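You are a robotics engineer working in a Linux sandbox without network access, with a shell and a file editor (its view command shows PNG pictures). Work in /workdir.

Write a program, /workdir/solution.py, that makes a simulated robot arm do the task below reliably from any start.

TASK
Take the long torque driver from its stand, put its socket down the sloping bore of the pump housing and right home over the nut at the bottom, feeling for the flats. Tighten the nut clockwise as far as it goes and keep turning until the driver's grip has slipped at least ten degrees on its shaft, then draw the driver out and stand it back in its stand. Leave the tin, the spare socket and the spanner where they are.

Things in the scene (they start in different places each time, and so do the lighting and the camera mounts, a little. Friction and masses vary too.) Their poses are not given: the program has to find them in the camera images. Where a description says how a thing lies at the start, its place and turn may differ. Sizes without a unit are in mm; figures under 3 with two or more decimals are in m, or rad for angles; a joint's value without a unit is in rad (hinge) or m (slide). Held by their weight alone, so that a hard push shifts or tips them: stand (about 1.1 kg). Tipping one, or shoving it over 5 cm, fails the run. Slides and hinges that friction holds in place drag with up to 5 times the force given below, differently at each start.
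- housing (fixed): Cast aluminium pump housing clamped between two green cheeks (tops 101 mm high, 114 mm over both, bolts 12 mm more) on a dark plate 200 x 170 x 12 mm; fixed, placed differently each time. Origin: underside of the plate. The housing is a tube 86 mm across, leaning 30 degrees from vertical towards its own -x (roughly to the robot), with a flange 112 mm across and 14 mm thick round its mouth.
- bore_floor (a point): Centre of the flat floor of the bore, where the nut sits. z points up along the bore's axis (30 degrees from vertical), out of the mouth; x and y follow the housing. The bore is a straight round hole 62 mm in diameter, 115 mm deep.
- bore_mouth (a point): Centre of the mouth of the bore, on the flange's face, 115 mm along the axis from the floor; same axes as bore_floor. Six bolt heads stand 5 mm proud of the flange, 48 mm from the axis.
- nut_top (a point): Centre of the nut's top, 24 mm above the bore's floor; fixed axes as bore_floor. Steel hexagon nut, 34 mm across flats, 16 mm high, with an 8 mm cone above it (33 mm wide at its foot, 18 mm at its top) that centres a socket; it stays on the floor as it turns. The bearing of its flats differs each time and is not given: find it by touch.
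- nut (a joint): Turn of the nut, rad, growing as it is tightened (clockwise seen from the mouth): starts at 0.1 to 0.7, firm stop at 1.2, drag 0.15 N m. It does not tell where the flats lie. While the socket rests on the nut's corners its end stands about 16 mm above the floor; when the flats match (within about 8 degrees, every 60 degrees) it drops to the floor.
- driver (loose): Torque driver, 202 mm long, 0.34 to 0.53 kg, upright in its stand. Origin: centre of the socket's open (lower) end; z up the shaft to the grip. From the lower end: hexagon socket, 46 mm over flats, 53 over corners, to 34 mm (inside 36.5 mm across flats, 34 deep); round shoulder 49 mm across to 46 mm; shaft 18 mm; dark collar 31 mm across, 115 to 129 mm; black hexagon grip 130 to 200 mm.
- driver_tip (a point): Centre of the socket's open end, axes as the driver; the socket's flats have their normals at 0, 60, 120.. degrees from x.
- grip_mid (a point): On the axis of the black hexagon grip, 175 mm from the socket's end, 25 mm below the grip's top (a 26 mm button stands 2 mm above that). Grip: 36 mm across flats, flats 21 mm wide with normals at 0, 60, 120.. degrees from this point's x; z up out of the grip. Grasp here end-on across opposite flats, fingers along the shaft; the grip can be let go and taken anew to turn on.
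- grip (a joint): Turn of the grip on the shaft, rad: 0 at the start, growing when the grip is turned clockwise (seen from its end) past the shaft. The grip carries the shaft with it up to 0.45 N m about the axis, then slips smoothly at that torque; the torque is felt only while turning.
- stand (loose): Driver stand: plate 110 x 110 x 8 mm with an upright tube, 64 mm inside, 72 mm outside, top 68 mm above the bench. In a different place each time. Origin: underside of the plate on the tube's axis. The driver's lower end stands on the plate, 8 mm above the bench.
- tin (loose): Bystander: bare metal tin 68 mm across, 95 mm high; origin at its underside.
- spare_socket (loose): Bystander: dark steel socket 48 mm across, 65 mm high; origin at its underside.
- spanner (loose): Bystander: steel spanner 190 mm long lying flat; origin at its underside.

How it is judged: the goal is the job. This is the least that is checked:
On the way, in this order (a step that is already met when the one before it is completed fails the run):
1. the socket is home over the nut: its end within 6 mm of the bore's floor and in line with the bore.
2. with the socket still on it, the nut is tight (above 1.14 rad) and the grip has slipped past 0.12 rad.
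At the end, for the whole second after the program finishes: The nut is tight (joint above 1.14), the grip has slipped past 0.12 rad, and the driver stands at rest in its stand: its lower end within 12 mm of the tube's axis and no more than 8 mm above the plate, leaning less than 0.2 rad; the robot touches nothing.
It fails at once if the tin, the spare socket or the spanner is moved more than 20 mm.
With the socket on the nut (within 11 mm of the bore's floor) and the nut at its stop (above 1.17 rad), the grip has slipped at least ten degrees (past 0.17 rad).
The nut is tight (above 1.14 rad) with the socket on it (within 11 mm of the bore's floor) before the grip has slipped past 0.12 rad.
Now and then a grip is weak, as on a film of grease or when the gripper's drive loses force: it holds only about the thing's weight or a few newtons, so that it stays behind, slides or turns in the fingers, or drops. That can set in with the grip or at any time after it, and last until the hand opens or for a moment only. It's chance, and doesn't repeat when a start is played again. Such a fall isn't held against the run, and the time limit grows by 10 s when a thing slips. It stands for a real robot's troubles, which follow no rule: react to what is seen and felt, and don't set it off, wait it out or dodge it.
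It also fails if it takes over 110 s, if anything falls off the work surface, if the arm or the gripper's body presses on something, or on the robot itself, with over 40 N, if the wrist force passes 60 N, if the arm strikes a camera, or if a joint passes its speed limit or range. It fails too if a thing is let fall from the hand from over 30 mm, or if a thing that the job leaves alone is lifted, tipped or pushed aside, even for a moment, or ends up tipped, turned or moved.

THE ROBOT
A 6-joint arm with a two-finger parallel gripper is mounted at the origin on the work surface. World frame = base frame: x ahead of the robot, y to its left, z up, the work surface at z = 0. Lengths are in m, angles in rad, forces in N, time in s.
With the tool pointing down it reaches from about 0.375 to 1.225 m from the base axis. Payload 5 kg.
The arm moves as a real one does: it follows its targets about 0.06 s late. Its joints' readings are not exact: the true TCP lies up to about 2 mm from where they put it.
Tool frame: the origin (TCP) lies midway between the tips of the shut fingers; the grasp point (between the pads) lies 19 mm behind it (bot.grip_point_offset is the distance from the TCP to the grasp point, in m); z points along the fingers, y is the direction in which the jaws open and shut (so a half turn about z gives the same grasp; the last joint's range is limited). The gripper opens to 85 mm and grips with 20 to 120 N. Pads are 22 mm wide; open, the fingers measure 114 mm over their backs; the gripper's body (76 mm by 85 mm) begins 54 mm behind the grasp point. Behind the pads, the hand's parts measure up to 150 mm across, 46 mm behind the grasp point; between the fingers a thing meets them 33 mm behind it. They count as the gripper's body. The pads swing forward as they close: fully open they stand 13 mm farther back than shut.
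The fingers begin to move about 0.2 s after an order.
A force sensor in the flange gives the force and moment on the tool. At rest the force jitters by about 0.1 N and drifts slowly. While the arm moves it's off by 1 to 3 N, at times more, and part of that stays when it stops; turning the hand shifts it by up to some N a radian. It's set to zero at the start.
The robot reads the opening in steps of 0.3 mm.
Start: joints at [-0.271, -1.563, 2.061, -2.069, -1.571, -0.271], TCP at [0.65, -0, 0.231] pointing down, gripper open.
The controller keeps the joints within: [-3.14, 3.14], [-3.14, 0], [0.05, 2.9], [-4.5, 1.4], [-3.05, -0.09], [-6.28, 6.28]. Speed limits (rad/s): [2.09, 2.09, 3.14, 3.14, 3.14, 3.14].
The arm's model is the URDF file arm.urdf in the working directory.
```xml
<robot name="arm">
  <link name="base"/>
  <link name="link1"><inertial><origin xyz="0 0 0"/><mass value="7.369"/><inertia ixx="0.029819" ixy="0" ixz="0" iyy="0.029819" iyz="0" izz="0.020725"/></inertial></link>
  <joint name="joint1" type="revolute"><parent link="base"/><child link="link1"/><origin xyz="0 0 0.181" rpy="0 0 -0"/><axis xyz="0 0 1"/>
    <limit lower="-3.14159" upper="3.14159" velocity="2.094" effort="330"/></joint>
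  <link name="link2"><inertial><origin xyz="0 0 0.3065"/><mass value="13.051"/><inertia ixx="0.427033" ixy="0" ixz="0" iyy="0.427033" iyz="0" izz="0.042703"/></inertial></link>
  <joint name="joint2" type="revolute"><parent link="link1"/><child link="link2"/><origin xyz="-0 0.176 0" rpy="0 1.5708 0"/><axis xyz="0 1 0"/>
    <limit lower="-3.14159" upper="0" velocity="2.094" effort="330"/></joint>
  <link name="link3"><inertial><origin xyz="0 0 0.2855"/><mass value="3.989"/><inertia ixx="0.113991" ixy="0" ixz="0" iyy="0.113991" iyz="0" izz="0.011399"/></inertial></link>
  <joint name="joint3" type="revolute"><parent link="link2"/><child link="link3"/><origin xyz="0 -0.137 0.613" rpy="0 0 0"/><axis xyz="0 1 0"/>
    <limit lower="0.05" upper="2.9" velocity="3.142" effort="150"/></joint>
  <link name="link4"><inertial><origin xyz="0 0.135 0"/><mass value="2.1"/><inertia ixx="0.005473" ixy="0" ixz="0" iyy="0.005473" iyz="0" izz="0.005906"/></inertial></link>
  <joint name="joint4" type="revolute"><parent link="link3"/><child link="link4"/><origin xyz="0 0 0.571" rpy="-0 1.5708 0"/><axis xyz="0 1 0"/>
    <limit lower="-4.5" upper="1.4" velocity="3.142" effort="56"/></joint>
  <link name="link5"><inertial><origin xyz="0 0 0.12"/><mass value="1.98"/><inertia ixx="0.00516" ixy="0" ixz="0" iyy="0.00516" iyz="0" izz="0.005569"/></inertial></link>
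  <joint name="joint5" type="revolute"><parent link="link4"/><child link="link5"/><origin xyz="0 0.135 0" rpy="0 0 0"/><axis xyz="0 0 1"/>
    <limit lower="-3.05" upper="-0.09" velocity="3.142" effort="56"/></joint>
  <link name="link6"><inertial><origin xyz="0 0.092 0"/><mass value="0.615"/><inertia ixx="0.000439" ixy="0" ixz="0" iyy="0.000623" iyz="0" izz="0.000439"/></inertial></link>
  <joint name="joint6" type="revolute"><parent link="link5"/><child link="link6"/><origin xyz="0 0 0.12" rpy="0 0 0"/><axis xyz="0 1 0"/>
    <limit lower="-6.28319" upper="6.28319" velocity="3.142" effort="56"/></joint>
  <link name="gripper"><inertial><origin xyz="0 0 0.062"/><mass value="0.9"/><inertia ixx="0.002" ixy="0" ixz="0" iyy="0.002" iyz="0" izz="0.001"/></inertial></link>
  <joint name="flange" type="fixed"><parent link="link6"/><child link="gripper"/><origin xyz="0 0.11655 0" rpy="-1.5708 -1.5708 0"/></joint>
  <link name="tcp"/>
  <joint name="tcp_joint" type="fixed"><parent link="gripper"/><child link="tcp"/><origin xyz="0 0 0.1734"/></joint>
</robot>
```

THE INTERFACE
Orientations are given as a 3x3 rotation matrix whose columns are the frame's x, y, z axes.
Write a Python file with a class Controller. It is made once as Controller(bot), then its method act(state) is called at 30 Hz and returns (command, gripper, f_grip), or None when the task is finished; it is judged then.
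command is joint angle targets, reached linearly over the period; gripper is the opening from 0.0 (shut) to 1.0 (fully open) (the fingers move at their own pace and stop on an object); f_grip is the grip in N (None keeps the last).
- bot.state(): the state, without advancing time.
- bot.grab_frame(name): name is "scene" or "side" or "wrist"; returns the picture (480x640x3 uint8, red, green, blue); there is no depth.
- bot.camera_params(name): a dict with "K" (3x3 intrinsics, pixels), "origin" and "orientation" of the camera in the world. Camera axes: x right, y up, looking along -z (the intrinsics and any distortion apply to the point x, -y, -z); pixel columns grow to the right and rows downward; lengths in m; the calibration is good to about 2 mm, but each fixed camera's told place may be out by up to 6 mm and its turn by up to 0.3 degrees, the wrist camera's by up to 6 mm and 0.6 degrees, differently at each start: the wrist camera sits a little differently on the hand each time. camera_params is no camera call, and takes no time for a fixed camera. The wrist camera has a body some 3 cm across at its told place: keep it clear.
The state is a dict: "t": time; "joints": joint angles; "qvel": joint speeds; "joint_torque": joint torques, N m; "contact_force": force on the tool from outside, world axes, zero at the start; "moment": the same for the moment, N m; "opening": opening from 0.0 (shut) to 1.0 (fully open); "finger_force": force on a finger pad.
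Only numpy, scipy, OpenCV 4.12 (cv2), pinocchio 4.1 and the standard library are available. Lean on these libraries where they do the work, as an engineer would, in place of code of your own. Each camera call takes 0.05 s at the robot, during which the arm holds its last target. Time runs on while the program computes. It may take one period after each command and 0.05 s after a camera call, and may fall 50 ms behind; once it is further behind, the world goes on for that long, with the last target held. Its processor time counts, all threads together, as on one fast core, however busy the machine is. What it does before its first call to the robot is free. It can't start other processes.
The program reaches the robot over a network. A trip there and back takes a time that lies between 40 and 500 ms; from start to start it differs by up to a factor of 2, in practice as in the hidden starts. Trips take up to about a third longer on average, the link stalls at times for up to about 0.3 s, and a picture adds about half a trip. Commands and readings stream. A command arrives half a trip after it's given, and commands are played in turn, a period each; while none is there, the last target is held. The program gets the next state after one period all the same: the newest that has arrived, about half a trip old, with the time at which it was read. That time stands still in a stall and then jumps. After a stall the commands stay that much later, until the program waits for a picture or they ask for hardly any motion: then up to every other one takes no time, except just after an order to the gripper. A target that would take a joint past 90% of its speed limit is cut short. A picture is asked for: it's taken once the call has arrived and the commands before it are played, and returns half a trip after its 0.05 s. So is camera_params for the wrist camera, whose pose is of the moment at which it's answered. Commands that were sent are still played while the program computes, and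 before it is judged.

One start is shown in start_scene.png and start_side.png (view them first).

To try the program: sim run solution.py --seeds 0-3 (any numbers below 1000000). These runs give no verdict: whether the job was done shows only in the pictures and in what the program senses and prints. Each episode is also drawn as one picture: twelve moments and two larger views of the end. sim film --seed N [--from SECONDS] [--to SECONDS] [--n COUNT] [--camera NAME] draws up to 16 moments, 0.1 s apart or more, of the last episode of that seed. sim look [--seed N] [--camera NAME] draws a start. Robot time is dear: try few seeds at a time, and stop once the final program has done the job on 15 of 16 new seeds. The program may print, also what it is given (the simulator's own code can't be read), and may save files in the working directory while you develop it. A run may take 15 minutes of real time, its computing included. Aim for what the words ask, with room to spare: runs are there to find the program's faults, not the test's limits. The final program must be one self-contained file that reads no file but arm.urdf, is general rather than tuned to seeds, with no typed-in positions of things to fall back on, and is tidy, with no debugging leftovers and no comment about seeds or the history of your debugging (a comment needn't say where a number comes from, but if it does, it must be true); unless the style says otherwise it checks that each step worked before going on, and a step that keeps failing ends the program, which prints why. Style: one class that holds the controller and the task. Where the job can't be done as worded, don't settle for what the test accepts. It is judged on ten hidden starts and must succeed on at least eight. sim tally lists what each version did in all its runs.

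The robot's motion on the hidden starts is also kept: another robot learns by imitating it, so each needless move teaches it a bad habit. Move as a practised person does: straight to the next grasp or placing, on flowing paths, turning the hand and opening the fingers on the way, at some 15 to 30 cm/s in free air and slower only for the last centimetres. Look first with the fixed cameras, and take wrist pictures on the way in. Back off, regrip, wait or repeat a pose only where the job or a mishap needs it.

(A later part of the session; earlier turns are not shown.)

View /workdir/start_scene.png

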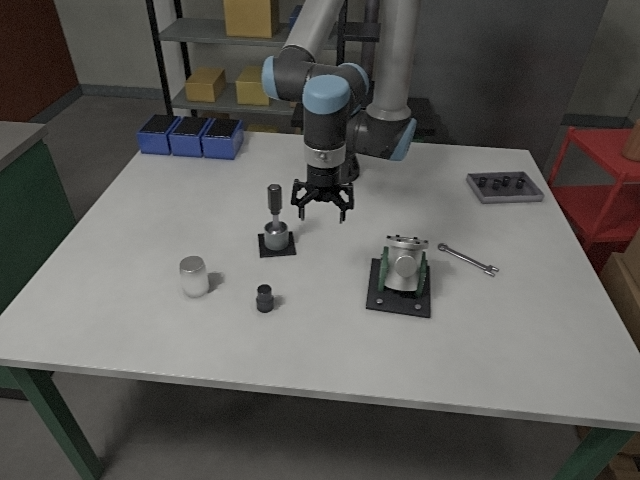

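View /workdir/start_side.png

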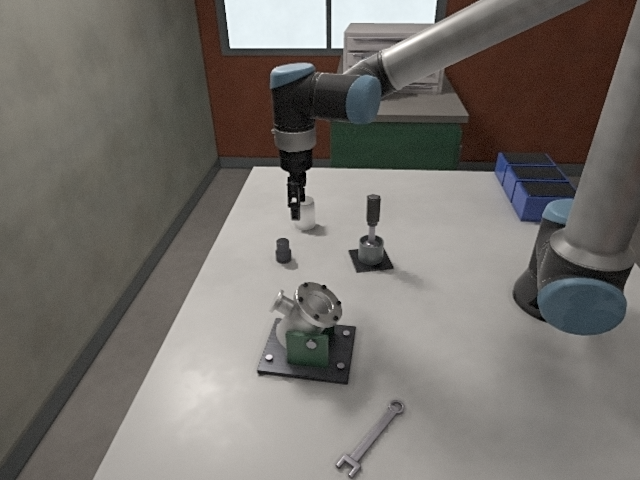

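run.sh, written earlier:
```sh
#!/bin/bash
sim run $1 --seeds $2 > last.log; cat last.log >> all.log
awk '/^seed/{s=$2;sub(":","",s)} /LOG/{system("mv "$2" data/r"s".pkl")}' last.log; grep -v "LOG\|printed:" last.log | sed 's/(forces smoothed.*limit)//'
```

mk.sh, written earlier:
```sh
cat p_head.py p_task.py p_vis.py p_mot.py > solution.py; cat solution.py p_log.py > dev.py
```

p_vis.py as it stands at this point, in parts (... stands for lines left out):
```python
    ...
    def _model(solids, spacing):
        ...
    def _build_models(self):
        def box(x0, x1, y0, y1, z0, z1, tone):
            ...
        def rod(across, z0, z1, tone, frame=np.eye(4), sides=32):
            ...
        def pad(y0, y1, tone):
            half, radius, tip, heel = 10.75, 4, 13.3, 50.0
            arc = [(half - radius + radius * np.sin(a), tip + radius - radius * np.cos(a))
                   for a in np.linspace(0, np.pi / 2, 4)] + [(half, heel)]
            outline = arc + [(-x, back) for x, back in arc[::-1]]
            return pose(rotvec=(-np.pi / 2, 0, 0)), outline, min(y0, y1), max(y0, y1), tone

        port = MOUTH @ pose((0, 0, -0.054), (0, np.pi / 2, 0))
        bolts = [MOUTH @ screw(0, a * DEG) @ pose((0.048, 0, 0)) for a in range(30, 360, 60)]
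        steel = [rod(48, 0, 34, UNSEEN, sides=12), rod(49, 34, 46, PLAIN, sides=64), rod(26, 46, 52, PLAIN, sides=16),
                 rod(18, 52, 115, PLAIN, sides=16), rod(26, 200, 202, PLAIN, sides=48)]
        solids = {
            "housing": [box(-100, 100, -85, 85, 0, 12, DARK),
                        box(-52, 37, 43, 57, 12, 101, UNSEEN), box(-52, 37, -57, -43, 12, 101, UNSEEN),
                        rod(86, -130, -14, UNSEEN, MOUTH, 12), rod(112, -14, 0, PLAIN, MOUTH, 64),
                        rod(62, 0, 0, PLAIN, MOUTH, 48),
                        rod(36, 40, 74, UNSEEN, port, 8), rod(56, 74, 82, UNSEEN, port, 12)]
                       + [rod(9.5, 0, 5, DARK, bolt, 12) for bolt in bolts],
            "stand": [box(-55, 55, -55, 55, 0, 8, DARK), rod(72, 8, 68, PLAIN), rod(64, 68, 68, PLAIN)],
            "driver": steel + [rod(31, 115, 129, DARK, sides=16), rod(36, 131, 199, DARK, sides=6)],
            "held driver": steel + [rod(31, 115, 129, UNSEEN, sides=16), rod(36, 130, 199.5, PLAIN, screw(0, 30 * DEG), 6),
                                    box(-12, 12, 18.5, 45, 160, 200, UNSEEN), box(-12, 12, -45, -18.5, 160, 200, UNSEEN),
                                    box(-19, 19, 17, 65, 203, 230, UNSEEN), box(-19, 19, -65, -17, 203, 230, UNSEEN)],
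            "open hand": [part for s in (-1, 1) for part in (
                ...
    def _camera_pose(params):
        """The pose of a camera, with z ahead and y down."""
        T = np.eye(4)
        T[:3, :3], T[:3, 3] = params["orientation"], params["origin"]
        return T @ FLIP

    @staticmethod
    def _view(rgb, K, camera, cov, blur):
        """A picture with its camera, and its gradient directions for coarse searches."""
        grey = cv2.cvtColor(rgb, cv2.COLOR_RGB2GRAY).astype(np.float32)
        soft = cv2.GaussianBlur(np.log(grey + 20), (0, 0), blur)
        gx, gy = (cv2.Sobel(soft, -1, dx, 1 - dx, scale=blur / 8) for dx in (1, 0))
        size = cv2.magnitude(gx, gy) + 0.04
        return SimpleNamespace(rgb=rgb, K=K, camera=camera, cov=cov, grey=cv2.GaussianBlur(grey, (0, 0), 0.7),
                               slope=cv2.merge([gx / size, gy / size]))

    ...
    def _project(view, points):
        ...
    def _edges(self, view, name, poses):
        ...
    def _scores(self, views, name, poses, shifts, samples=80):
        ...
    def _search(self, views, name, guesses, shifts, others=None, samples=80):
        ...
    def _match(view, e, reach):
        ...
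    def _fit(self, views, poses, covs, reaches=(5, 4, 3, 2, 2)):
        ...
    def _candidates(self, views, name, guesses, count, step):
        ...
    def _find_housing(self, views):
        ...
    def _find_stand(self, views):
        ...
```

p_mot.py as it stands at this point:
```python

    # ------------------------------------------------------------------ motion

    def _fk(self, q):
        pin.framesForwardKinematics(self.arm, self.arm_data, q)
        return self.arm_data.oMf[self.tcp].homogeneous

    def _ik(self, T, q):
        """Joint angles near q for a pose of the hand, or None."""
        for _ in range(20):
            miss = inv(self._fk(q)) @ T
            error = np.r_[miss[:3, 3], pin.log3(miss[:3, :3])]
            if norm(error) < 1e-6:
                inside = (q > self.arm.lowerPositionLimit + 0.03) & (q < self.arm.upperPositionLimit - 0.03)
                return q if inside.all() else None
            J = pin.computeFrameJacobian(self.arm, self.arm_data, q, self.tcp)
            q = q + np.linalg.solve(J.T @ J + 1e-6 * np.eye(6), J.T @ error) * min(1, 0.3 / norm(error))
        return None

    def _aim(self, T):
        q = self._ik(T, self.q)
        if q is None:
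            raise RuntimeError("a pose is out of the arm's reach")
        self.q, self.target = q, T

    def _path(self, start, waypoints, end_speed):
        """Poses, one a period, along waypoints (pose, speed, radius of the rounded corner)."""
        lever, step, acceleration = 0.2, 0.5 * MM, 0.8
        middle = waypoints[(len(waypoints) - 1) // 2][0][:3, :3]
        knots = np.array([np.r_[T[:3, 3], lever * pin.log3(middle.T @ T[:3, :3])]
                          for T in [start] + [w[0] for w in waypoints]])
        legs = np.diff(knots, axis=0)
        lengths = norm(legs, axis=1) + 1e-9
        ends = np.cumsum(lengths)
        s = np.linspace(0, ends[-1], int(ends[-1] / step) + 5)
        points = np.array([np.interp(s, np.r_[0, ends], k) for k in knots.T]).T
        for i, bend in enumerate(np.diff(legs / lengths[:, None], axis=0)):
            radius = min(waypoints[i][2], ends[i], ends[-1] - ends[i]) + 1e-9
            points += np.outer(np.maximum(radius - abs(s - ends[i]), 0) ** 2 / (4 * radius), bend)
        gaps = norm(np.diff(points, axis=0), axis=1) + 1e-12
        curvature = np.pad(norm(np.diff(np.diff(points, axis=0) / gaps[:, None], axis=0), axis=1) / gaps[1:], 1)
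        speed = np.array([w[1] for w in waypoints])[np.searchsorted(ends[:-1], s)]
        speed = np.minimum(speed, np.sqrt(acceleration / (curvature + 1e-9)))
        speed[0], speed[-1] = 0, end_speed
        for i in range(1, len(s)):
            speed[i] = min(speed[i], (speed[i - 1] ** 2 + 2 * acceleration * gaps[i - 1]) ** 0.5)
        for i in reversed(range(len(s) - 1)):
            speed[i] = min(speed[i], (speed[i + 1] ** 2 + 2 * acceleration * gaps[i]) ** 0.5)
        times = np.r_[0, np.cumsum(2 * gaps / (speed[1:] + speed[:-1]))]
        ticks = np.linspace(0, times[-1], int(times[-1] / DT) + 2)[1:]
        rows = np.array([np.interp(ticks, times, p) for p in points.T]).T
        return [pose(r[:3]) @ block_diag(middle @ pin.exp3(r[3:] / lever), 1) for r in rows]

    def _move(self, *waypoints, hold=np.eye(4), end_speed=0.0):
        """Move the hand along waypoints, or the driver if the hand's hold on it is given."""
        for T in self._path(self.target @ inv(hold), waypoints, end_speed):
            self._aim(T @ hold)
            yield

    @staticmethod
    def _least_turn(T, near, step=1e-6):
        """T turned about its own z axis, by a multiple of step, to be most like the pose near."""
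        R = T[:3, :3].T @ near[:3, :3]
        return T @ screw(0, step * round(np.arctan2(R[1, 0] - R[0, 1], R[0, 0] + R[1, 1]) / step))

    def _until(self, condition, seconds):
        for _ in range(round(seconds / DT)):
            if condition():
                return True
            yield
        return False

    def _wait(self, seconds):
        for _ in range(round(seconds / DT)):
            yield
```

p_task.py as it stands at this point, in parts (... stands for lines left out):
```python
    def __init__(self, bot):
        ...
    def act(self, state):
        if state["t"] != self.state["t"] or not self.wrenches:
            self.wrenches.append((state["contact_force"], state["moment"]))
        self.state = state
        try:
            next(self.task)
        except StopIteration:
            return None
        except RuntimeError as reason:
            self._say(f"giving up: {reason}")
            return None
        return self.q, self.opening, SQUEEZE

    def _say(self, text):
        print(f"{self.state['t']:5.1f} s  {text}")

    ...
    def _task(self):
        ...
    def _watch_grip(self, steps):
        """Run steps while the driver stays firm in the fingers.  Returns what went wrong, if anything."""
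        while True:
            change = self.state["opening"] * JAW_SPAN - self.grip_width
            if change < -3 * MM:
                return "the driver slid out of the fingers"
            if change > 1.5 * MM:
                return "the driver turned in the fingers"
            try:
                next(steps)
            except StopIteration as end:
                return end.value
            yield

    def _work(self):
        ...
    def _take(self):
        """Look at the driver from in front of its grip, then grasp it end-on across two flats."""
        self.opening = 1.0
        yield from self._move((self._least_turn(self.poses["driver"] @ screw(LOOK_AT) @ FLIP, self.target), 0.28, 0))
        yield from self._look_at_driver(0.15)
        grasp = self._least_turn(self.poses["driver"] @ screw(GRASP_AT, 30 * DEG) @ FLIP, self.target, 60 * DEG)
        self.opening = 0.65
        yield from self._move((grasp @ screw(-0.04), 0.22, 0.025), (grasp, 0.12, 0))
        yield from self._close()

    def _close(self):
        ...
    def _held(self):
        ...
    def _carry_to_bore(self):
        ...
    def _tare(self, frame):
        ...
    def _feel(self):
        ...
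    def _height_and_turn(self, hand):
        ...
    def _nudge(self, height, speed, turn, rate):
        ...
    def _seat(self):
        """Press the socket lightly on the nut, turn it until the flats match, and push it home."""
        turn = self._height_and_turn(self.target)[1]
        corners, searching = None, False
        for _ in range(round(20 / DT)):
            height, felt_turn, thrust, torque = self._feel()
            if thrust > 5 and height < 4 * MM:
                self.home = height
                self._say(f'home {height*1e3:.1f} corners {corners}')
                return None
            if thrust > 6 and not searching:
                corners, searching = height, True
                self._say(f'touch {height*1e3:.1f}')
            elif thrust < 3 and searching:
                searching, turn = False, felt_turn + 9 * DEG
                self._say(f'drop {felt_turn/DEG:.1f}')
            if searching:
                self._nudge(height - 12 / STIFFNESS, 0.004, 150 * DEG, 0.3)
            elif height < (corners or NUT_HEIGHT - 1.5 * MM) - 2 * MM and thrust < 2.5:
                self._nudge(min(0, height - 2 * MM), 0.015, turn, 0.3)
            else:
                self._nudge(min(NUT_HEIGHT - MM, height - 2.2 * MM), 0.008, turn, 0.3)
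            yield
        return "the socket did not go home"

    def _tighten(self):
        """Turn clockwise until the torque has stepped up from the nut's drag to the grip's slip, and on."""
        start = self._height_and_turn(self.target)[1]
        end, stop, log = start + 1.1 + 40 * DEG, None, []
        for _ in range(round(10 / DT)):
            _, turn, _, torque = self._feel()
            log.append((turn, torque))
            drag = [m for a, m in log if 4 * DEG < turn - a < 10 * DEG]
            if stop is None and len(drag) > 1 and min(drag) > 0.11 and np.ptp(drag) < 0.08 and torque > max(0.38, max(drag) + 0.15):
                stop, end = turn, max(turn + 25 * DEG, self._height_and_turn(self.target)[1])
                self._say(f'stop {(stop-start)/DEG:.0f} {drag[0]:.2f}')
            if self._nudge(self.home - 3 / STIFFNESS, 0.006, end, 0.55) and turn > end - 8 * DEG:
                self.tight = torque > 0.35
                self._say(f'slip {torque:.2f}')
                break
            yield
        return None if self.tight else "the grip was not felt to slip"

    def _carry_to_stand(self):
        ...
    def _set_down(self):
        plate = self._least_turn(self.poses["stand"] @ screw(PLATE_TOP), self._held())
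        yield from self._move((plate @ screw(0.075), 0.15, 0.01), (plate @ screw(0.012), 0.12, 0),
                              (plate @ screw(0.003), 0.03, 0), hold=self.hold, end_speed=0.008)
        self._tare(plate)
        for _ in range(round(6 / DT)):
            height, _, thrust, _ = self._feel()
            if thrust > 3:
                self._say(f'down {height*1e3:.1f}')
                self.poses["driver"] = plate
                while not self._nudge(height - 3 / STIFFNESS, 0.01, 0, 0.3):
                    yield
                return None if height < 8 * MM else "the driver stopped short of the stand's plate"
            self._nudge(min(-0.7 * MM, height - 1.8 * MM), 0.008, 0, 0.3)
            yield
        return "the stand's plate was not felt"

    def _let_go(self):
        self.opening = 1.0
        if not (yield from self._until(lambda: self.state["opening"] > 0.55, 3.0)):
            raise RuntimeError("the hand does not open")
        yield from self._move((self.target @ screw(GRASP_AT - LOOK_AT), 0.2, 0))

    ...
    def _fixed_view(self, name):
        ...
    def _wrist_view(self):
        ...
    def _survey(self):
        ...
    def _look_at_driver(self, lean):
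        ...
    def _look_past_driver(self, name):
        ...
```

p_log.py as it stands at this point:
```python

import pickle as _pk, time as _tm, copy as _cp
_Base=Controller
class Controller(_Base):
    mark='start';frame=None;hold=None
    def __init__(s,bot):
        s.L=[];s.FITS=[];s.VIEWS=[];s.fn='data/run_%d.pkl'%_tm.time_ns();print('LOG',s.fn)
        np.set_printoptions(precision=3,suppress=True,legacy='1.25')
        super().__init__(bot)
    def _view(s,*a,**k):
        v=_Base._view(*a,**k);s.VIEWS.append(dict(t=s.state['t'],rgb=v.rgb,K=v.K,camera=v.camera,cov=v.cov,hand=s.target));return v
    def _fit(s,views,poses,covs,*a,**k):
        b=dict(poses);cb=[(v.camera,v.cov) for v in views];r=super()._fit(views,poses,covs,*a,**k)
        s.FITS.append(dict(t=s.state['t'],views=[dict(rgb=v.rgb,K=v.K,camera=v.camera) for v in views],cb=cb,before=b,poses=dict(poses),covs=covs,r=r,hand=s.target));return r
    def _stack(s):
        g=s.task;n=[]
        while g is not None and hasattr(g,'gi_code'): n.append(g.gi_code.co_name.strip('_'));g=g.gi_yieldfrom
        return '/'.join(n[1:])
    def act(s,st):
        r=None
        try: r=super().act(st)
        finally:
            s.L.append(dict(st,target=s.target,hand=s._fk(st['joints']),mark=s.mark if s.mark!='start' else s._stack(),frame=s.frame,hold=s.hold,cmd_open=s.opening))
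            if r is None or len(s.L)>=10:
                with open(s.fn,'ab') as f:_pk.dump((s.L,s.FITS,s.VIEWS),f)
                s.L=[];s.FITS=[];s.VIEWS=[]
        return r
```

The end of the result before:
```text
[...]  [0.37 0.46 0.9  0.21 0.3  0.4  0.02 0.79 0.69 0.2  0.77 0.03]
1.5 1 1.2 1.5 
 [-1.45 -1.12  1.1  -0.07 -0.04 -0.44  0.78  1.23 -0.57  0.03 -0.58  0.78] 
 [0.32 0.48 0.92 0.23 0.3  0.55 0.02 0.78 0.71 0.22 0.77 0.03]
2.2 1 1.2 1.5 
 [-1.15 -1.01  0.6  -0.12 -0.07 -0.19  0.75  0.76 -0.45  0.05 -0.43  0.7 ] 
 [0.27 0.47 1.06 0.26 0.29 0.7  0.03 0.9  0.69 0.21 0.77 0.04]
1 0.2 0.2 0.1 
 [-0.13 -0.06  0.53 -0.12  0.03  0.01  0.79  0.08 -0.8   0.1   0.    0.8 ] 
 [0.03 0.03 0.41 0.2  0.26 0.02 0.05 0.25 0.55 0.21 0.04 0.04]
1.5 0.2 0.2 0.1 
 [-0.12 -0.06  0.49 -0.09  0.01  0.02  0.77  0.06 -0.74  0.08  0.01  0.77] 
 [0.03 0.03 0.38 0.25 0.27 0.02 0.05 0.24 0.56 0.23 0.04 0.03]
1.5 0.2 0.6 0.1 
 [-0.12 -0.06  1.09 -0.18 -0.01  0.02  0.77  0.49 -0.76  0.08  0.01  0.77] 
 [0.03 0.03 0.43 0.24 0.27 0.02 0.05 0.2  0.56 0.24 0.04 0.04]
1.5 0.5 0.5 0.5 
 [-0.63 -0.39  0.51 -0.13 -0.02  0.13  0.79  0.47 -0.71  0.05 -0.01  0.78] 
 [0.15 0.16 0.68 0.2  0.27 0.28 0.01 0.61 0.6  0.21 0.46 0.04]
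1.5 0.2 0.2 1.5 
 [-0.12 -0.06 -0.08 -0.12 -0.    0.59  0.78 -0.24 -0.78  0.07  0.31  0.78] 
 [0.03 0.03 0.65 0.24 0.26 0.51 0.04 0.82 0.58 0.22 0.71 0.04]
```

```bash
cd /workdir; python3 - <<'E'
s=open('p_head.py').read()
a=s.index('MOUTH =');b=s.index('class Controller')
s=s[:a]+'''def lean(A, B):
    """The angle between the z axes of two poses."""
    return np.arccos(np.clip(A[:3, 2] @ B[:3, 2], -1, 1))


MOUTH = pose((-0.0275, 0, 0.1496), (0, -30 * DEG, 0))   # the bore's mouth in the housing's frame
BORE_DEPTH, NUT_HEIGHT = 0.115, 0.016
NUT_TRAVEL = 1.1                                        # rad, at most
PLATE_TOP, TUBE_TOP = 0.008, 0.068                      # of the stand
RIM = {"housing": MOUTH, "stand": screw(TUBE_TOP)}      # the two openings that take the driver
BEND = {"housing": (0.07, 0.04), "stand": (0.115, 0.08)}  # where a carry bends above each, and its radius
GRIP_WIDTH, JAW_SPAN = 0.036, 0.085
GRASP_AT, LOOK_AT = 0.160, 0.245                        # the TCP's distance from the socket's end
SQUEEZE = 80.0                                          # N
FLIP = pose(rotvec=(np.pi, 0, 0))                       # reverses z and y
BENCH_CENTRE, BENCH_HALF = (0.6, 0, 0), (0.42, 0.6)     # the part of the bench that is searched
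ON_BENCH = spread((5, 5, 0.2), (0.1, 0.1, 3))           # doubt about a thing that stands on the bench
DARK, PLAIN, UNSEEN = range(3)                          # how a solid's edges show in a picture


'''+s[b:]
s=s.replace('** 2)\n\n\ndef lean','** 2)\n\n\ndef lean')
open('p_head.py','w').write(s)
s=open('p_vis.py').read()
s=s.replace('''            "open hand": [''','''            "tin": [rod(68, 0, 95, PLAIN)],
            "spare socket": [rod(48, 0, 35, DARK), rod(38, 35, 65, DARK)],
            "open hand": [''')
s=s.replace("def _view(rgb, K, camera, cov, blur):","def _view(rgb, K, camera, cov):").replace("(0, 0), blur)","(0, 0), 2)").replace("scale=blur / 8","scale=0.25")
open('p_vis.py','w').write(s)
s=open('p_mot.py').read()
a=s.index('    def _move');b=s.index('    def _until')
s=s[:a]+'''    def _move(self, *waypoints, hold=np.eye(4), end_speed=0.0):
        """Move the hand along waypoints, or the driver if the hand's hold on it is given."""
        for T in self._path(self.target @ inv(hold), waypoints, end_speed):
            before = self.q
            self._aim(T @ hold)
            periods = int(max(abs(self.q - before) / (0.7 * self.arm.velocityLimit * DT))) + 1
            for q in np.linspace(before, self.q, periods + 1)[1:]:
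                self.q = q
                yield

    @staticmethod
    def _least_turn(T, near, step=None):
        """T turned about its own z axis (by a multiple of step, if given) to be most like the pose near."""
        R = T[:3, :3].T @ near[:3, :3]
        angle = np.arctan2(R[1, 0] - R[0, 1], R[0, 0] + R[1, 1])
        return T @ screw(0, step * round(angle / step) if step else angle)

'''+s[b:]
open('p_mot.py','w').write(s)
E
cat > p_task.py <<'E'
    """Steps that can go wrong return a sentence that says what did, and None if all went well."""

    def __init__(self, bot):
        self.bot = bot
        self.arm = pin.buildModelFromUrdf("arm.urdf")
        self.arm_data, self.tcp = self.arm.createData(), self.arm.getFrameId("tcp")
        self.models = self._build_models()
        self.state = bot.state()
        self.q = np.array(self.state["joints"])
        self.target = self._fk(self.q)      # commanded pose of the hand
        self.opening = 1.0                  # commanded opening
        self.wrenches = deque(maxlen=10)    # the latest readings of force and moment
        self.frame = self.zero = None       # frame and zero load for working by touch
        self.first_views = {}               # what the fixed cameras saw at the start
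        self.wrist = None                   # the wrist camera: intrinsics, mount and doubt about the mount
        self.poses = {}                     # of the housing, the stand and the driver
        self.hold = None                    # pose of the hand in the held driver's frame
        self.caution = 0.0                  # how much sooner to slow down before a touch
        self.tight = False
        self.task = self._task()

    def act(self, state):
        if state["t"] != self.state["t"]:
            self.wrenches.append((state["contact_force"], state["moment"]))
        self.state = state
        try:
            next(self.task)
        except StopIteration:
            return None
        except RuntimeError as reason:
            self._say(f"giving up: {reason}")
            return None
        return self.q, self.opening, SQUEEZE

    def _say(self, text):
        print(f"{self.state['t']:5.1f} s  {text}")

    # ------------------------------------------------------------------ the task

    def _task(self):
        self._survey()
        for _ in range(6):
            if self._holder(self.poses["driver"]):
                trouble = (yield from self._take()) or (yield from self._work())
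            else:
                trouble = (yield from self._pick_up()) or (yield from self._put_back())
            if not trouble and self.tight:
                self._say("done: the nut is tight and the driver is back in its stand")
                return
            if trouble:
                self._say(trouble)
                yield from self._recover()
        raise RuntimeError("too many mishaps")

    def _work(self):
        """With the driver in hand, do what is left of the job."""
        if not self.tight:
            trouble = yield from self._watch(self._do_nut(), self._grip_trouble)
            if trouble and (self._lost() or self._holder(self._held(), 0.04)):
                return trouble
            if trouble:
                self._say(f"{trouble}: standing it in its stand to take it anew")
        return (yield from self._put_back())

    def _do_nut(self):
        yield from self._carry("housing")
        return ((yield from self._look_past_driver("housing")) or (yield from self._seat())
                or (yield from self._tighten()))

    def _put_back(self):
        trouble = yield from self._watch(self._set_down(), self._lost)
        if trouble:
            return trouble
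        yield from self._let_go()
        trouble = yield from self._look_at_driver()
        return trouble or (None if self._standing() else "the driver does not stand upright in its stand")

    @staticmethod
    def _watch(steps, check):
        """Run steps until they end or the check reports trouble."""
        while not (trouble := check()):
            try:
                next(steps)
            except StopIteration as end:
                return end.value
            yield
        return trouble

    def _gap(self):
        return self.state["opening"] * JAW_SPAN

    def _lost(self):
        return "the driver slid out of the fingers" if self._gap() < GRIP_WIDTH - 6 * MM else None

    def _grip_trouble(self):
        if self._gap() > GRIP_WIDTH + 1.6 * MM:
            return "the driver turned in the fingers"
        return self._lost() or ("the grip is weak" if self.state["finger_force"] < SQUEEZE / 4 else None)

    def _held(self):
        """The commanded pose of the held driver."""
        return self.target @ inv(self.hold)

    def _holder(self, driver, depth=0.0):
        """The name of the thing whose opening the socket is in, at least so deep, or None."""
        for name, rim in RIM.items():
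            rim = self.poses[name] @ rim
            tip = apply(inv(rim), driver[:3, 3])
            if norm(tip[:2]) < 0.025 and tip[2] < -depth and lean(rim, driver) < 30 * DEG:
                return name
        return None

    def _standing(self):
        driver = self.poses["driver"]
        return self._holder(driver, 0.054) == "stand" and lean(driver, self.poses["stand"]) < 0.1

    def _take(self):
        """Look at the driver from in front of its grip, then grasp it end-on across two flats."""
        unwind = screw(0, -np.clip(self.q[5] - 1.5, 0, 2))
        look = self._least_turn(self.poses["driver"] @ screw(LOOK_AT) @ FLIP, self.target) @ unwind
        way = [(look, 0.28, 0)]
        if self.caution and norm((inv(look) @ self.target)[:2, 3]) > 0.06:
            way.insert(0, (look @ screw(-0.06), 0.28, 0.05))
        yield from self._move(*way)
        trouble = yield from self._look_at_driver()
        if trouble:
            return trouble
        grasp = self._least_turn(self.poses["driver"] @ screw(GRASP_AT, 30 * DEG) @ FLIP, self.target, 60 * DEG)
        self.opening, self.hold = 0.65, screw(GRASP_AT) @ FLIP
        yield from self._move((grasp @ screw(-0.04), 0.22, 0.025), (grasp, 0.12, 0))
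        return (yield from self._close(GRIP_WIDTH + 1.4 * MM))

    def _close(self, widest):
        self.opening = 0.0
        firm = yield from self._until(lambda: self._gap() < widest and self.state["finger_force"] > SQUEEZE / 2, 2.2)
        return None if firm and not self._lost() else "the fingers got no firm hold"

    def _let_go(self):
        self.opening = 1.0
        if not (yield from self._until(lambda: self.state["opening"] > 0.55, 3.0)):
            raise RuntimeError("the hand does not open")
        back = self.target @ screw(GRASP_AT - LOOK_AT)
        way = [(back, 0.2, 0.04)]
        if lean(self.hold, FLIP) > 10 * DEG and self._holder(self._held()):
            front = self._least_turn(self._held() @ screw(LOOK_AT) @ FLIP, back)
            way += [(screw(0.04) @ back, 0.25, 0.03), (front, 0.25, 0)]
        yield from self._move(*way)

    def _carry(self, name):
        """Draw the driver out of where it is and bring the socket before the opening of the named thing."""
        driver, way = self._held(), []
        source = self._holder(driver, -0.05)
        if source:
            rim = self._least_turn(self.poses[source] @ RIM[source], driver)
            height = (inv(rim) @ driver)[2, 3]
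            if height < -0.025:
                way += [(rim @ screw(height + 0.02), 0.07, 0.01), (rim, 0.16, 0)]
            if source != name:
                way += [(rim @ screw(BEND[source][0]), 0.28, BEND[source][1])]
        goal = self._least_turn(self.poses[name] @ RIM[name], driver)
        if norm((inv(goal) @ driver)[:2, 3]) > 0.025:
            way += [(goal @ screw(BEND[name][0]), 0.28, BEND[name][1])]
        yield from self._move(*way, (goal @ screw(0.04), 0.2, 0), hold=self.hold)

    def _lower(self, name, depth, stop):
        """Put the socket down an opening of this depth, to a height above its floor, and start to feel."""
        floor = self._least_turn(self.poses[name] @ RIM[name] @ screw(-depth), self._held())
        stop += self.caution
        yield from self._move((floor @ screw(depth + 0.015), 0.14, 0.01), (floor @ screw(stop + 0.01), 0.11, 0),
                              (floor @ screw(stop), 0.03, 0), hold=self.hold, end_speed=0.008)
        self.frame, self.zero = floor, np.median(self.wrenches, axis=0)

    def _height_and_turn(self, hand):
        T = inv(self.frame) @ hand @ inv(self.hold)
        return T[2, 3], (np.arctan2(-T[1, 0], T[0, 0]) + 1) % (2 * np.pi) - 1

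    def _feel(self):
        """The socket's measured height above the floor and clockwise turn, and the thrust and torque on it."""
        thrust, torque = (np.mean(list(self.wrenches)[-2:], axis=0) - self.zero) @ self.frame[:3, 2]
        return *self._height_and_turn(self._fk(self.state["joints"])), thrust, torque

    def _nudge(self, height, speed, turn, rate):
        """Take one period's step towards a height and a turn.  True once they are commanded."""
        now = np.array(self._height_and_turn(self.target))
        left, limit = (height, turn) - now, np.array([speed, rate]) * DT
        new = now + np.clip(left, -limit, limit)
        self._aim(self.frame @ screw(new[0], -new[1]) @ self.hold)
        return (abs(left) <= limit).all()

    def _seat(self):
        """Push the socket home, feeling for the flats if it lands on the nut's corners.

        Readings come late, so near a touch the command leads the measured height by no more than
        the touch can give: the nut's corners give more than the floor does.
        """
        yield from self._lower("housing", BORE_DEPTH, NUT_HEIGHT + 3 * MM)
        turn, corners, deadline = 0.0, NUT_HEIGHT, self.state["t"] + 25
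        while self.state["t"] < deadline:
            height, felt_turn, thrust, torque = self._feel()
            low, settled = height < 4 * MM + self.caution, abs(felt_turn - turn) < DEG
            if settled and abs(torque) > 0.15 + 0.01 * max(thrust, 0):
                turn -= np.sign(torque) * 4 * DEG
            elif low and thrust > 5 + 45 * abs(torque):
                self._say("the socket is home")
                return None
            elif settled and not low and thrust > 6:
                corners = max(height, NUT_HEIGHT - 3 * MM)
                turn = yield from self._find_flats()
                if turn is None:
                    break
                continue
            if low or (height < corners - 1.3 * MM - self.caution and thrust < 3):
                floor = max(corners - NUT_HEIGHT, 0) + self.caution
                self._nudge(min(floor + 1.3 * MM, height - 0.45 * MM), 0.018, turn, 0.3)
            else:
                self._nudge(min(corners - 0.6 * MM + self.caution, height - 1.3 * MM), 0.008, turn, 0.3)
            yield
        return "the socket did not go home"

    def _find_flats(self):
        """Turn under light pressure until the socket enters.  Returns the turn at which it runs free, or None."""
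        top, start, _, _ = self._feel()
        while True:
            height, turn, thrust, torque = self._feel()
            sunk = height < top - 2.2 * MM
            if torque > 0.1 + 0.016 * max(thrust, 5) or (sunk and torque > 0.15):
                return turn - 7 * DEG
            if thrust < 2.5 or sunk:
                return turn + (8 * DEG if turn > start + DEG else 0)
            if turn > 140 * DEG:
                return None
            give = (thrust - 10) * 0.05 * MM * DT
            self._nudge(self._height_and_turn(self.target)[0] + give, 0.004, 145 * DEG, 0.33)
            yield

    def _tighten(self):
        """Turn clockwise until the torque steps up from the nut's drag to the grip's slip, then well beyond.

        Without such a step, turn as far as the loosest nut would need.
        """
        home, start, _, _ = self._feel()
        end, stopped, log = start + NUT_TRAVEL + 45 * DEG, False, []
        for _ in range(round(10 / DT)):
            _, turn, _, torque = self._feel()
            log.append((turn, torque))
            drag = [m for a, m in log if 4 * DEG < turn - a < 11 * DEG]
            steady = turn > start + 22 * DEG and len(drag) > 1 and min(drag) > 0.12 and np.ptp(drag) < 0.08
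            if steady and not stopped and torque > max(0.4, max(drag) + 0.12):
                stopped, end = True, max(turn + 25 * DEG, self._height_and_turn(self.target)[1])
            if self._nudge(home + 0.1 * MM, 0.006, end, 0.55) and turn > end - 8 * DEG:
                self.tight = min(m for a, m in log if turn - a < 14 * DEG) > 0.33
                break
            yield
        yield from self._move((self._held() @ screw(0, 8 * DEG), 0.15, 0), hold=self.hold)   # unbinds the socket
        if not self.tight:
            return "the grip was not felt to slip"
        self._say(f"the nut is tight and the grip has slipped at {torque:.2f} N m")
        return None

    def _set_down(self):
        for _ in range(3):
            yield from self._carry("stand")
            if not (yield from self._look_past_driver("stand")):
                break
        yield from self._lower("stand", TUBE_TOP - PLATE_TOP, 2 * MM)
        for _ in range(round(10 / DT)):
            height, _, thrust, _ = self._feel()
            if thrust > 3:
                self.poses["driver"] = self.frame
                while not self._nudge(height + 0.2 * MM, 0.01, 0, 0.3):
                    yield
                return None
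            self._nudge(min(self.caution - 0.2 * MM, height - 0.6 * MM), 0.008, 0, 0.3)
            yield
        return "the stand's plate was not felt"

    # ------------------------------------------------------------------ mishaps

    def _recover(self):
        """Leave the driver where it has come to rest and find it again."""
        self.caution = 2 * MM
        if self.opening == 0:
            yield from self._let_go()
        for _ in range(3):
            yield from self._wait(0.3)
            if self._find_driver():
                return
            yield from self._move((pose((0, 0, 0.08)) @ self.target, 0.25, 0))
        raise RuntimeError("the driver cannot be found")

    def _pick_up(self):
        """Grasp the fallen driver's grip from above at a slant, and swing it upright over the stand."""
        grasp = self._slanted_grasp()
        look = screw(0.1) @ grasp
        high = screw(max(self.target[2, 3], 0.27) - look[2, 3]) @ look
        yield from self._move((high, 0.28, 0.06), (look, 0.22, 0))
        trouble = yield from self._look_at_driver()
        if trouble:
            return trouble
        grasp = self._slanted_grasp()
        self.opening = 0.72
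        yield from self._move((screw(0.05) @ grasp, 0.18, 0.02), (grasp, 0.08, 0))
        self.hold = inv(self._least_turn(self.poses["driver"] @ FLIP, grasp) @ FLIP) @ grasp
        trouble = yield from self._close(GRIP_WIDTH + 8 * MM)
        if trouble:
            return trouble
        return (yield from self._watch(self._move(*self._way_upright(), hold=self.hold), self._lost))

    def _slanted_grasp(self):
        driver = self.poses["driver"]
        across = np.cross(driver[:3, 2], (0, 0, 1))
        across /= norm(across)
        level = driver.copy()
        level[:3, :2] = np.c_[np.cross(across, driver[:3, 2]), across]
        options = []
        for along, slant, doubt in ((0.176, 50, 0), (0.165, 70, 3), (0.155, 90, 6)):
            for half_turn in (0, np.pi):
                grasp = level @ pose((0, 0, along), (0, slant * DEG, 0)) @ FLIP @ screw(0.011, half_turn)
                grasp[2, 3] = max(grasp[2, 3], 0.011)
                way = [(screw(0.25) @ grasp, 1, 0), (grasp, 1, 0)]
                options.append((self._cost(way, np.eye(4)) + doubt, grasp))
        cost, grasp = min(options, key=lambda option: option[0])
        if cost == np.inf:
            raise RuntimeError("there is no room to grasp the fallen driver")
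        return grasp

    def _way_upright(self):
        above = self.poses["stand"] @ screw(0.21)
        ways = [[(screw(0.03) @ self._held(), 0.08, 0), (screw(0.22) @ self._held(), 0.22, 0.04),
                 (above @ screw(0, yaw * DEG), 0.25, 0.03), (above @ screw(TUBE_TOP - 0.17, yaw * DEG), 0.2, 0)]
                for yaw in range(0, 360, 30)]
        costs = [self._cost(way + [(way[-1][0] @ screw(-0.1), 1, 0)], self.hold) for way in ways]
        if min(costs) == np.inf:
            raise RuntimeError("there is no room to stand the driver up")
        return ways[np.argmin(costs)]

    def _cost(self, waypoints, hold):
        """The joints' travel along a way, more if it is tight, infinite if it is blocked or out of reach."""
        balls = np.array([(0, y, z, r) for s in (-1, 1) for y, z, r in
                          ((36 * s, -14, 11), (40 * s, -35, 13), (50 * s, -65, 22), (40 * s, -90, 24))]
                         + [(0, 0, -110, 44), (0, 0, -160, 48), (0, 0, -220, 52), (0, 0, -290, 70),
                            (*self.wrist.mount[:3, 3] / MM, 28)]) * MM
        q, travel, centres = self.q, 0.0, []
        path = self._path(self.target @ inv(hold), waypoints, 0)
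        for T in path[::4] + path[-1:]:
            before, q = q, self._ik(T @ hold, q)
            centres.append(apply(T @ hold, balls[:, :3]))
            if q is None or norm(centres[-1][:, :2], axis=1).min() < 0.26:
                return np.inf
            travel += abs(q - before).max()
        centres, radii = np.vstack(centres), np.tile(balls[:, 3], len(centres))
        room = min(((apply(inv(T), centres) @ normals.T - offsets).max(1) - radii).min()
                   for name, T in self.poses.items() if name != "driver"
                   for normals, offsets in self.models[name].hulls)
        return travel + 500 * max(0.015 - room, 0) if room > 0 and (centres[:, 2] > radii).all() else np.inf

    # ------------------------------------------------------------------ looking

    def _survey(self):
        """Find the housing, the stand and the driver with the fixed cameras."""
        params = self.bot.camera_params("wrist")
        self.wrist = SimpleNamespace(K=params["K"], mount=inv(self.target) @ self._camera_pose(params),
                                     cov=spread(3, 0.3))
        for _ in range(3):
            for name in ("scene", "side"):
                params = self.bot.camera_params(name)
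                self.first_views[name] = self._view(self.bot.grab_frame(name), params["K"],
                                                    self._camera_pose(params), spread(3, 0.15))
            views = list(self.first_views.values())
            self.poses["housing"] = self._find_housing(views)
            self.poses["stand"], self.poses["driver"] = self._find_stand(views)
            found = self._fit(views, self.poses, dict.fromkeys(self.poses, 4 * ON_BENCH))
            if min(found.values()) > 0.65:
                return
        raise RuntimeError(f"the {min(found, key=found.get)} cannot be found")

    def _fixed_views(self):
        return [self._view(self.bot.grab_frame(name), first.K, first.camera, spread(2, 0.1))
                for name, first in self.first_views.items()]

    def _wrist_view(self):
        yield from self._wait(0.2)
        return self._view(self.bot.grab_frame("wrist"), self.wrist.K, self.target @ self.wrist.mount, self.wrist.cov)

    def _look_at_driver(self):
        """Refine the free driver's pose.  The open pads in the picture show how the camera sits on the hand."""
        view = yield from self._wrist_view()
        hand, driver, first = self.target, self.poses["driver"], self.hold is None
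        if first:
            _, seen = self._search([view], "open hand", [hand @ screw(z * MM) for z in range(-6, 7, 3)],
                                   grid(0.01, 0.01, 0.0007))
            view.camera = pose((hand - seen)[:3, 3]) @ view.camera
        poses = {"open hand": hand}
        covs = {"open hand": spread(0.1, 0.05), "driver": ON_BENCH if self._standing() else spread(3, 1.5)}
        shifts = grid(0.024, 0.024, 0.0012)
        holder = self._holder(driver)
        if holder:
            poses[holder], covs[holder] = self.poses[holder], ON_BENCH
        guesses = [driver @ screw(0, yaw * DEG) for yaw in range(0, 60, 5)]
        _, poses["driver"] = self._search([view], "driver", guesses, shifts, poses, 160)
        if holder:
            guesses = [poses[holder] @ screw(0, yaw * DEG) for yaw in (-3, 0, 3)]
            _, poses[holder] = self._search([view], holder, guesses, shifts, poses, 160)
        found = self._fit([view], poses, covs)
        if min(found.values()) < 0.5:
            return f"the wrist camera does not make out the {min(found, key=found.get)}"
        self.wrist.mount, self.wrist.cov = inv(hand) @ view.camera, view.cov
        if first:
            correction = pose((poses["driver"] - driver)[:3, 3] * (1, 1, 0))
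            self.poses["housing"] = correction @ self.poses["housing"]
            for fixed in self.first_views.values():
                fixed.camera = correction @ fixed.camera
        del poses["open hand"]
        self.poses.update(poses)
        return None

    def _look_past_driver(self, name):
        """Measure the held driver and the opening before it in one picture."""
        expected = self._held()
        slides = np.outer(np.arange(-0.035, 0.01, 0.0005), expected[:3, 2])
        for _ in range(3):
            view = yield from self._wrist_view()
            poses = {"held driver": self._search([view], "held driver", [expected], slides, None, 240)[1]}
            _, poses[name] = self._search([view], name, [self.poses[name]], grid(0.021, 0.021, 0.001), poses, 160)
            found = self._fit([view], poses, {name: ON_BENCH, "held driver": spread((1, 0.5, 1.5), 0.5)})
            if found[name] > 0.55:
                break
        else:
            raise RuntimeError(f"the wrist camera does not make out the {name}")
        if found["held driver"] < 0.62 or lean(self.hold, FLIP) > 5 * DEG:
            self._find_swung_driver(view, name, poses)
        self.poses[name], driver = poses[name], poses["held driver"]
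        slide = (inv(expected) @ driver)[2, 3]
        if abs(slide) > 3 * MM or lean(expected, driver) > 3 * DEG:
            self.hold, self.caution = inv(driver) @ self.target, 2 * MM
            return "the driver has shifted in the fingers"
        # The grasp gives the driver's reach more exactly than a picture: heed only a clear sign that it is longer.
        self.hold = inv(driver @ screw(-max(slide, -MM))) @ self.target
        return None

    def _find_swung_driver(self, wrist_view, name, poses):
        """With all three cameras, find a driver that may have slid and swung between the pads."""
        views, held = [wrist_view] + self._fixed_views(), self._held()
        pads = self.target @ screw(-self.bot.grip_point_offset)
        guesses = [pads @ pose(rotvec=(0, a * DEG, 0)) @ inv(pads) @ held for a in range(-44, 45, 2)]
        shifts = (grid(0.012, 0.022, 0.002) + (0, 0.012, 0)) @ pads[:3, [0, 2, 1]].T
        _, poses["held driver"] = self._search(views, "held driver", guesses, shifts, None, 120)
        self._fit(views, poses, {name: ON_BENCH, "held driver": spread(5, 3)}, (8, 6, 4, 3, 2, 2))

    def _find_driver(self):
        """Find the driver with the fixed cameras: in the stand, in the bore, or fallen.  True if found."""
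        views = self._fixed_views()
        fixtures = {name: self.poses[name] for name in RIM}
        guesses = [fixtures["stand"] @ screw(0, yaw * DEG) for yaw in range(-15, 16, 5)]
        _, fixtures["stand"] = self._search(views, "stand", guesses, grid(0.03, 0.03, 0.002))
        self._fit(views, fixtures, {"housing": ON_BENCH / 25, "stand": ON_BENCH})
        upright, floor = fixtures["stand"] @ screw(PLATE_TOP), fixtures["housing"] @ MOUTH @ screw(-BORE_DEPTH)
        groups = [[upright @ pose(rotvec=tilt) for tilt in grid(12 * DEG, 12 * DEG, 6 * DEG)],
                  [floor @ pose((0, 0, z), tilt - (0, 6 * DEG, 0))
                   for z in (0.002, 0.011, 0.02) for tilt in grid(4 * DEG, 8 * DEG, 4 * DEG)]]
        found = [self._search(views, "driver", group, grid(0.006, 0.006, 0.002), fixtures) for group in groups]
        score, driver = max(found + self._fallen_drivers(views), key=lambda f: f[0])
        poses = {**fixtures, "driver": driver}
        if score < 0.25 or self._fit(views, poses, {"driver": spread(5, 4)})["driver"] < 0.6:
            return False
        self.poses.update(poses)
        if self._standing():
            self.poses["driver"] = pose((*poses["driver"][:2, 3], PLATE_TOP))
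        for name in {"tin", "spare socket"} - set(self.poses):
            places = self._candidates(list(self.first_views.values()), name, [np.eye(4)], 30, 0.006)
            clear = [T for _, T in places if all(norm((T - F)[:2, 3]) > 0.09 for F in fixtures.values())]
            self.poses.update({name: T for T in clear[:1]})
        return True

    def _fallen_drivers(self, views):
        """Likely (score, pose) of a driver that lies where the pictures have changed since the start."""
        changes = []
        for view, first in zip(views, self.first_views.values()):
            changed = abs(cv2.blur(np.log((view.grey + 20) / (first.grey + 20)), (3, 3))) > 0.15
            changed = cv2.dilate(changed.astype(np.uint8), np.ones((9, 9), np.uint8))
            changes.append(SimpleNamespace(**{**vars(view), "slope": view.slope * changed[..., None]}))
        middle = screw(0.14)
        lying = pose((0, 0, 0.021), (0, np.pi / 2, 0)) @ inv(middle)
        found = []
        for _, T in self._candidates(changes, "driver", [screw(0, a * DEG) @ lying for a in range(0, 360, 12)], 4, 0.01):
            guesses = [T @ middle @ pose(rotvec=tilt) @ inv(middle) for tilt in grid(12 * DEG, 18 * DEG, 6 * DEG)]
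            shifts = np.vstack([grid(0.02, 0.02, 0.004) + (0, 0, z) for z in (0, 0.007, 0.014, 0.022)])
            found.append(self._search(changes, "driver", guesses, shifts))
        return found

E
python3 - <<'E'
s=open('/workdir/p_log.py').read()
s=s.replace("g=g.gi_yieldfrom","g=g.gi_frame.f_locals['steps'] if g.gi_code.co_name=='_watch' and g.gi_frame else g.gi_yieldfrom")
s=s.replace("        s.FITS.append(","        print('  fit %.1f'%s.state['t'],{k:round(float(v),2) for k,v in r.items()},(inv(s.target)@poses['held driver'])[:3,3]*1e3 if 'held driver' in poses else '')\n        s.FITS.append(")
s=s.replace("    def _stack","""    def _find_flats(s):
        a=np.array(s._feel())*[1e3,57.3,1,1];r=yield from super()._find_flats();print('  flats',a,np.array(s._feel())*[1e3,57.3,1,1],r and round(r/DEG));return r
    def _stack""")
open('/workdir/p_log.py','w').write(s)
E
sh mk.sh; ./run.sh dev.py 8-13
```

```text
seed 8: ran (26.73 s, 0.31 s of it while the program computed)
  peaks : {'wrist_N': 20.6, 'joint_speed': 0.3}
      fit 0.0 {'housing': 0.96, 'stand': 0.97, 'driver': 0.92} 
      fit 3.4 {'open hand': 0.97, 'driver': 0.8, 'stand': 0.97} 
      fit 8.5 {'housing': 0.92, 'held driver': 0.77} [  0.179  -0.04  159.861]
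      flats [12.263  0.01   6.021  0.052] [10.987  0.575  5.759  0.223] -6
     14.2 s  the socket is home
     17.6 s  the nut is tight and the grip has slipped at 1.07 N m
      fit 21.0 {'stand': 0.94, 'held driver': 0.82} [ -0.598   0.066 159.842]
      fit 24.8 {'open hand': 0.98, 'driver': 0.78, 'stand': 0.93} 
     24.8 s  done: the nut is tight and the driver is back in its stand
seed 9: ran (28.29 s, 0.35 s of it while the program computed)
  peaks : {'wrist_N': 29.71, 'joint_speed': 0.32}
      fit 0.0 {'housing': 0.97, 'stand': 0.99, 'driver': 0.97} 
      fit 3.3 {'open hand': 0.97, 'driver': 0.88, 'stand': 0.97} 
      fit 8.3 {'housing': 0.94, 'held driver': 0.78} [ -0.21   -0.064 159.937]
      flats [16.739  0.014  6.256  0.   ] [15.106  3.812 -5.915  0.223] -3
     14.6 s  the socket is home
     18.8 s  the nut is tight and the grip has slipped at 0.69 N m
      fit 21.7 {'stand': 0.93, 'held driver': 0.77} [  0.033   0.018 159.93 ]
      fit 26.1 {'open hand': 0.95, 'driver': 0.78, 'stand': 0.96} 
     26.1 s  done: the nut is tight and the driver is back in its stand
seed 10: ran (29.75 s, 0.36 s of it while the program computed)
  peaks : {'wrist_N': 26.87, 'joint_speed': 0.31}
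      fit 0.0 {'housing': 0.95, 'stand': 0.97, 'driver': 0.94} 
      fit 3.6 {'open hand': 0.96, 'driver': 0.88, 'stand': 0.95} 
      fit 8.9 {'housing': 0.89, 'held driver': 0.81} [ -0.639  -0.441 160.967]
      flats [17.205  0.006  6.638  0.009] [16.671 41.145 -0.913 -0.057] 49
     16.3 s  the socket is home
     20.3 s  the nut is tight and the grip has slipped at 0.43 N m
      fit 23.7 {'stand': 0.98, 'held driver': 0.83} [ -0.116  -0.383 161.572]
      fit 27.6 {'open hand': 0.95, 'driver': 0.84, 'stand': 0.94} 
     27.6 s  done: the nut is tight and the driver is back in its stand
seed 11: ran (26.82 s, 0.34 s of it while the program computed)
  peaks : {'wrist_N': 37.25, 'joint_speed': 0.35}
      fit 0.0 {'housing': 0.96, 'stand': 0.98, 'driver': 0.97} 
      fit 3.6 {'open hand': 0.93, 'driver': 0.82, 'stand': 0.88} 
      fit 8.8 {'housing': 0.88, 'held driver': 0.79} [  0.219  -0.032 160.422]
     13.7 s  the socket is home
     17.2 s  the nut is tight and the grip has slipped at 0.97 N m
      fit 20.3 {'stand': 0.94, 'held driver': 0.85} [ -0.415   0.097 160.097]
      fit 24.6 {'open hand': 0.93, 'driver': 0.84, 'stand': 0.97} 
     24.6 s  done: the nut is tight and the driver is back in its stand
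seed 12: ran (27.81 s, 0.28 s of it while the program computed)
  peaks : {'wrist_N': 25.66, 'joint_speed': 0.43}
      fit 0.0 {'housing': 0.95, 'stand': 0.96, 'driver': 0.92} 
      fit 3.6 {'open hand': 0.96, 'driver': 0.72, 'stand': 0.92} 
      fit 9.0 {'housing': 0.91, 'held driver': 0.81} [ -0.248  -0.166 159.86 ]
      flats [17.485  0.003  7.67   0.004] [15.655  8.517 -1.735  0.019] 17
     14.5 s  the socket is home
     18.2 s  the nut is tight and the grip has slipped at 1.07 N m
      fit 21.9 {'stand': 0.96, 'held driver': 0.74} [ -0.649  -0.13  160.261]
      fit 25.8 {'open hand': 0.95, 'driver': 0.84, 'stand': 0.96} 
     25.8 s  done: the nut is tight and the driver is back in its stand
seed 13: ran (29.82 s, 0.32 s of it while the program computed)
  peaks : {'wrist_N': 30.51, 'joint_speed': 0.28}
      fit 0.0 {'housing': 0.97, 'stand': 0.99, 'driver': 0.92} 
      fit 3.5 {'open hand': 0.98, 'driver': 0.8, 'stand': 0.94} 
      fit 8.6 {'housing': 0.94, 'held driver': 0.85} [ -0.681   0.139 159.922]
      flats [17.394  0.005  7.892  0.   ] [16.865 64.465  2.057 -0.01 ] 72
     18.0 s  the socket is home
     20.2 s  the nut is tight and the grip has slipped at 0.95 N m
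      fit 23.5 {'stand': 0.95, 'held driver': 0.79} [ -0.913   0.049 161.469]
      fit 27.7 {'open hand': 0.98, 'driver': 0.94, 'stand': 0.96} 
     27.7 s  done: the nut is tight and the driver is back in its stand
seed 8 drawn, picture: /workdir/pics/film_22_8.png
seed 9 drawn, picture: /workdir/pics/film_22_9.png
seed 10 drawn, picture: /workdir/pics/film_22_10.png
seed 11 drawn, picture: /workdir/pics/film_22_11.png
seed 12 drawn, picture: /workdir/pics/film_22_12.png
seed 13 drawn, picture: /workdir/pics/film_22_13.png
6 run
```

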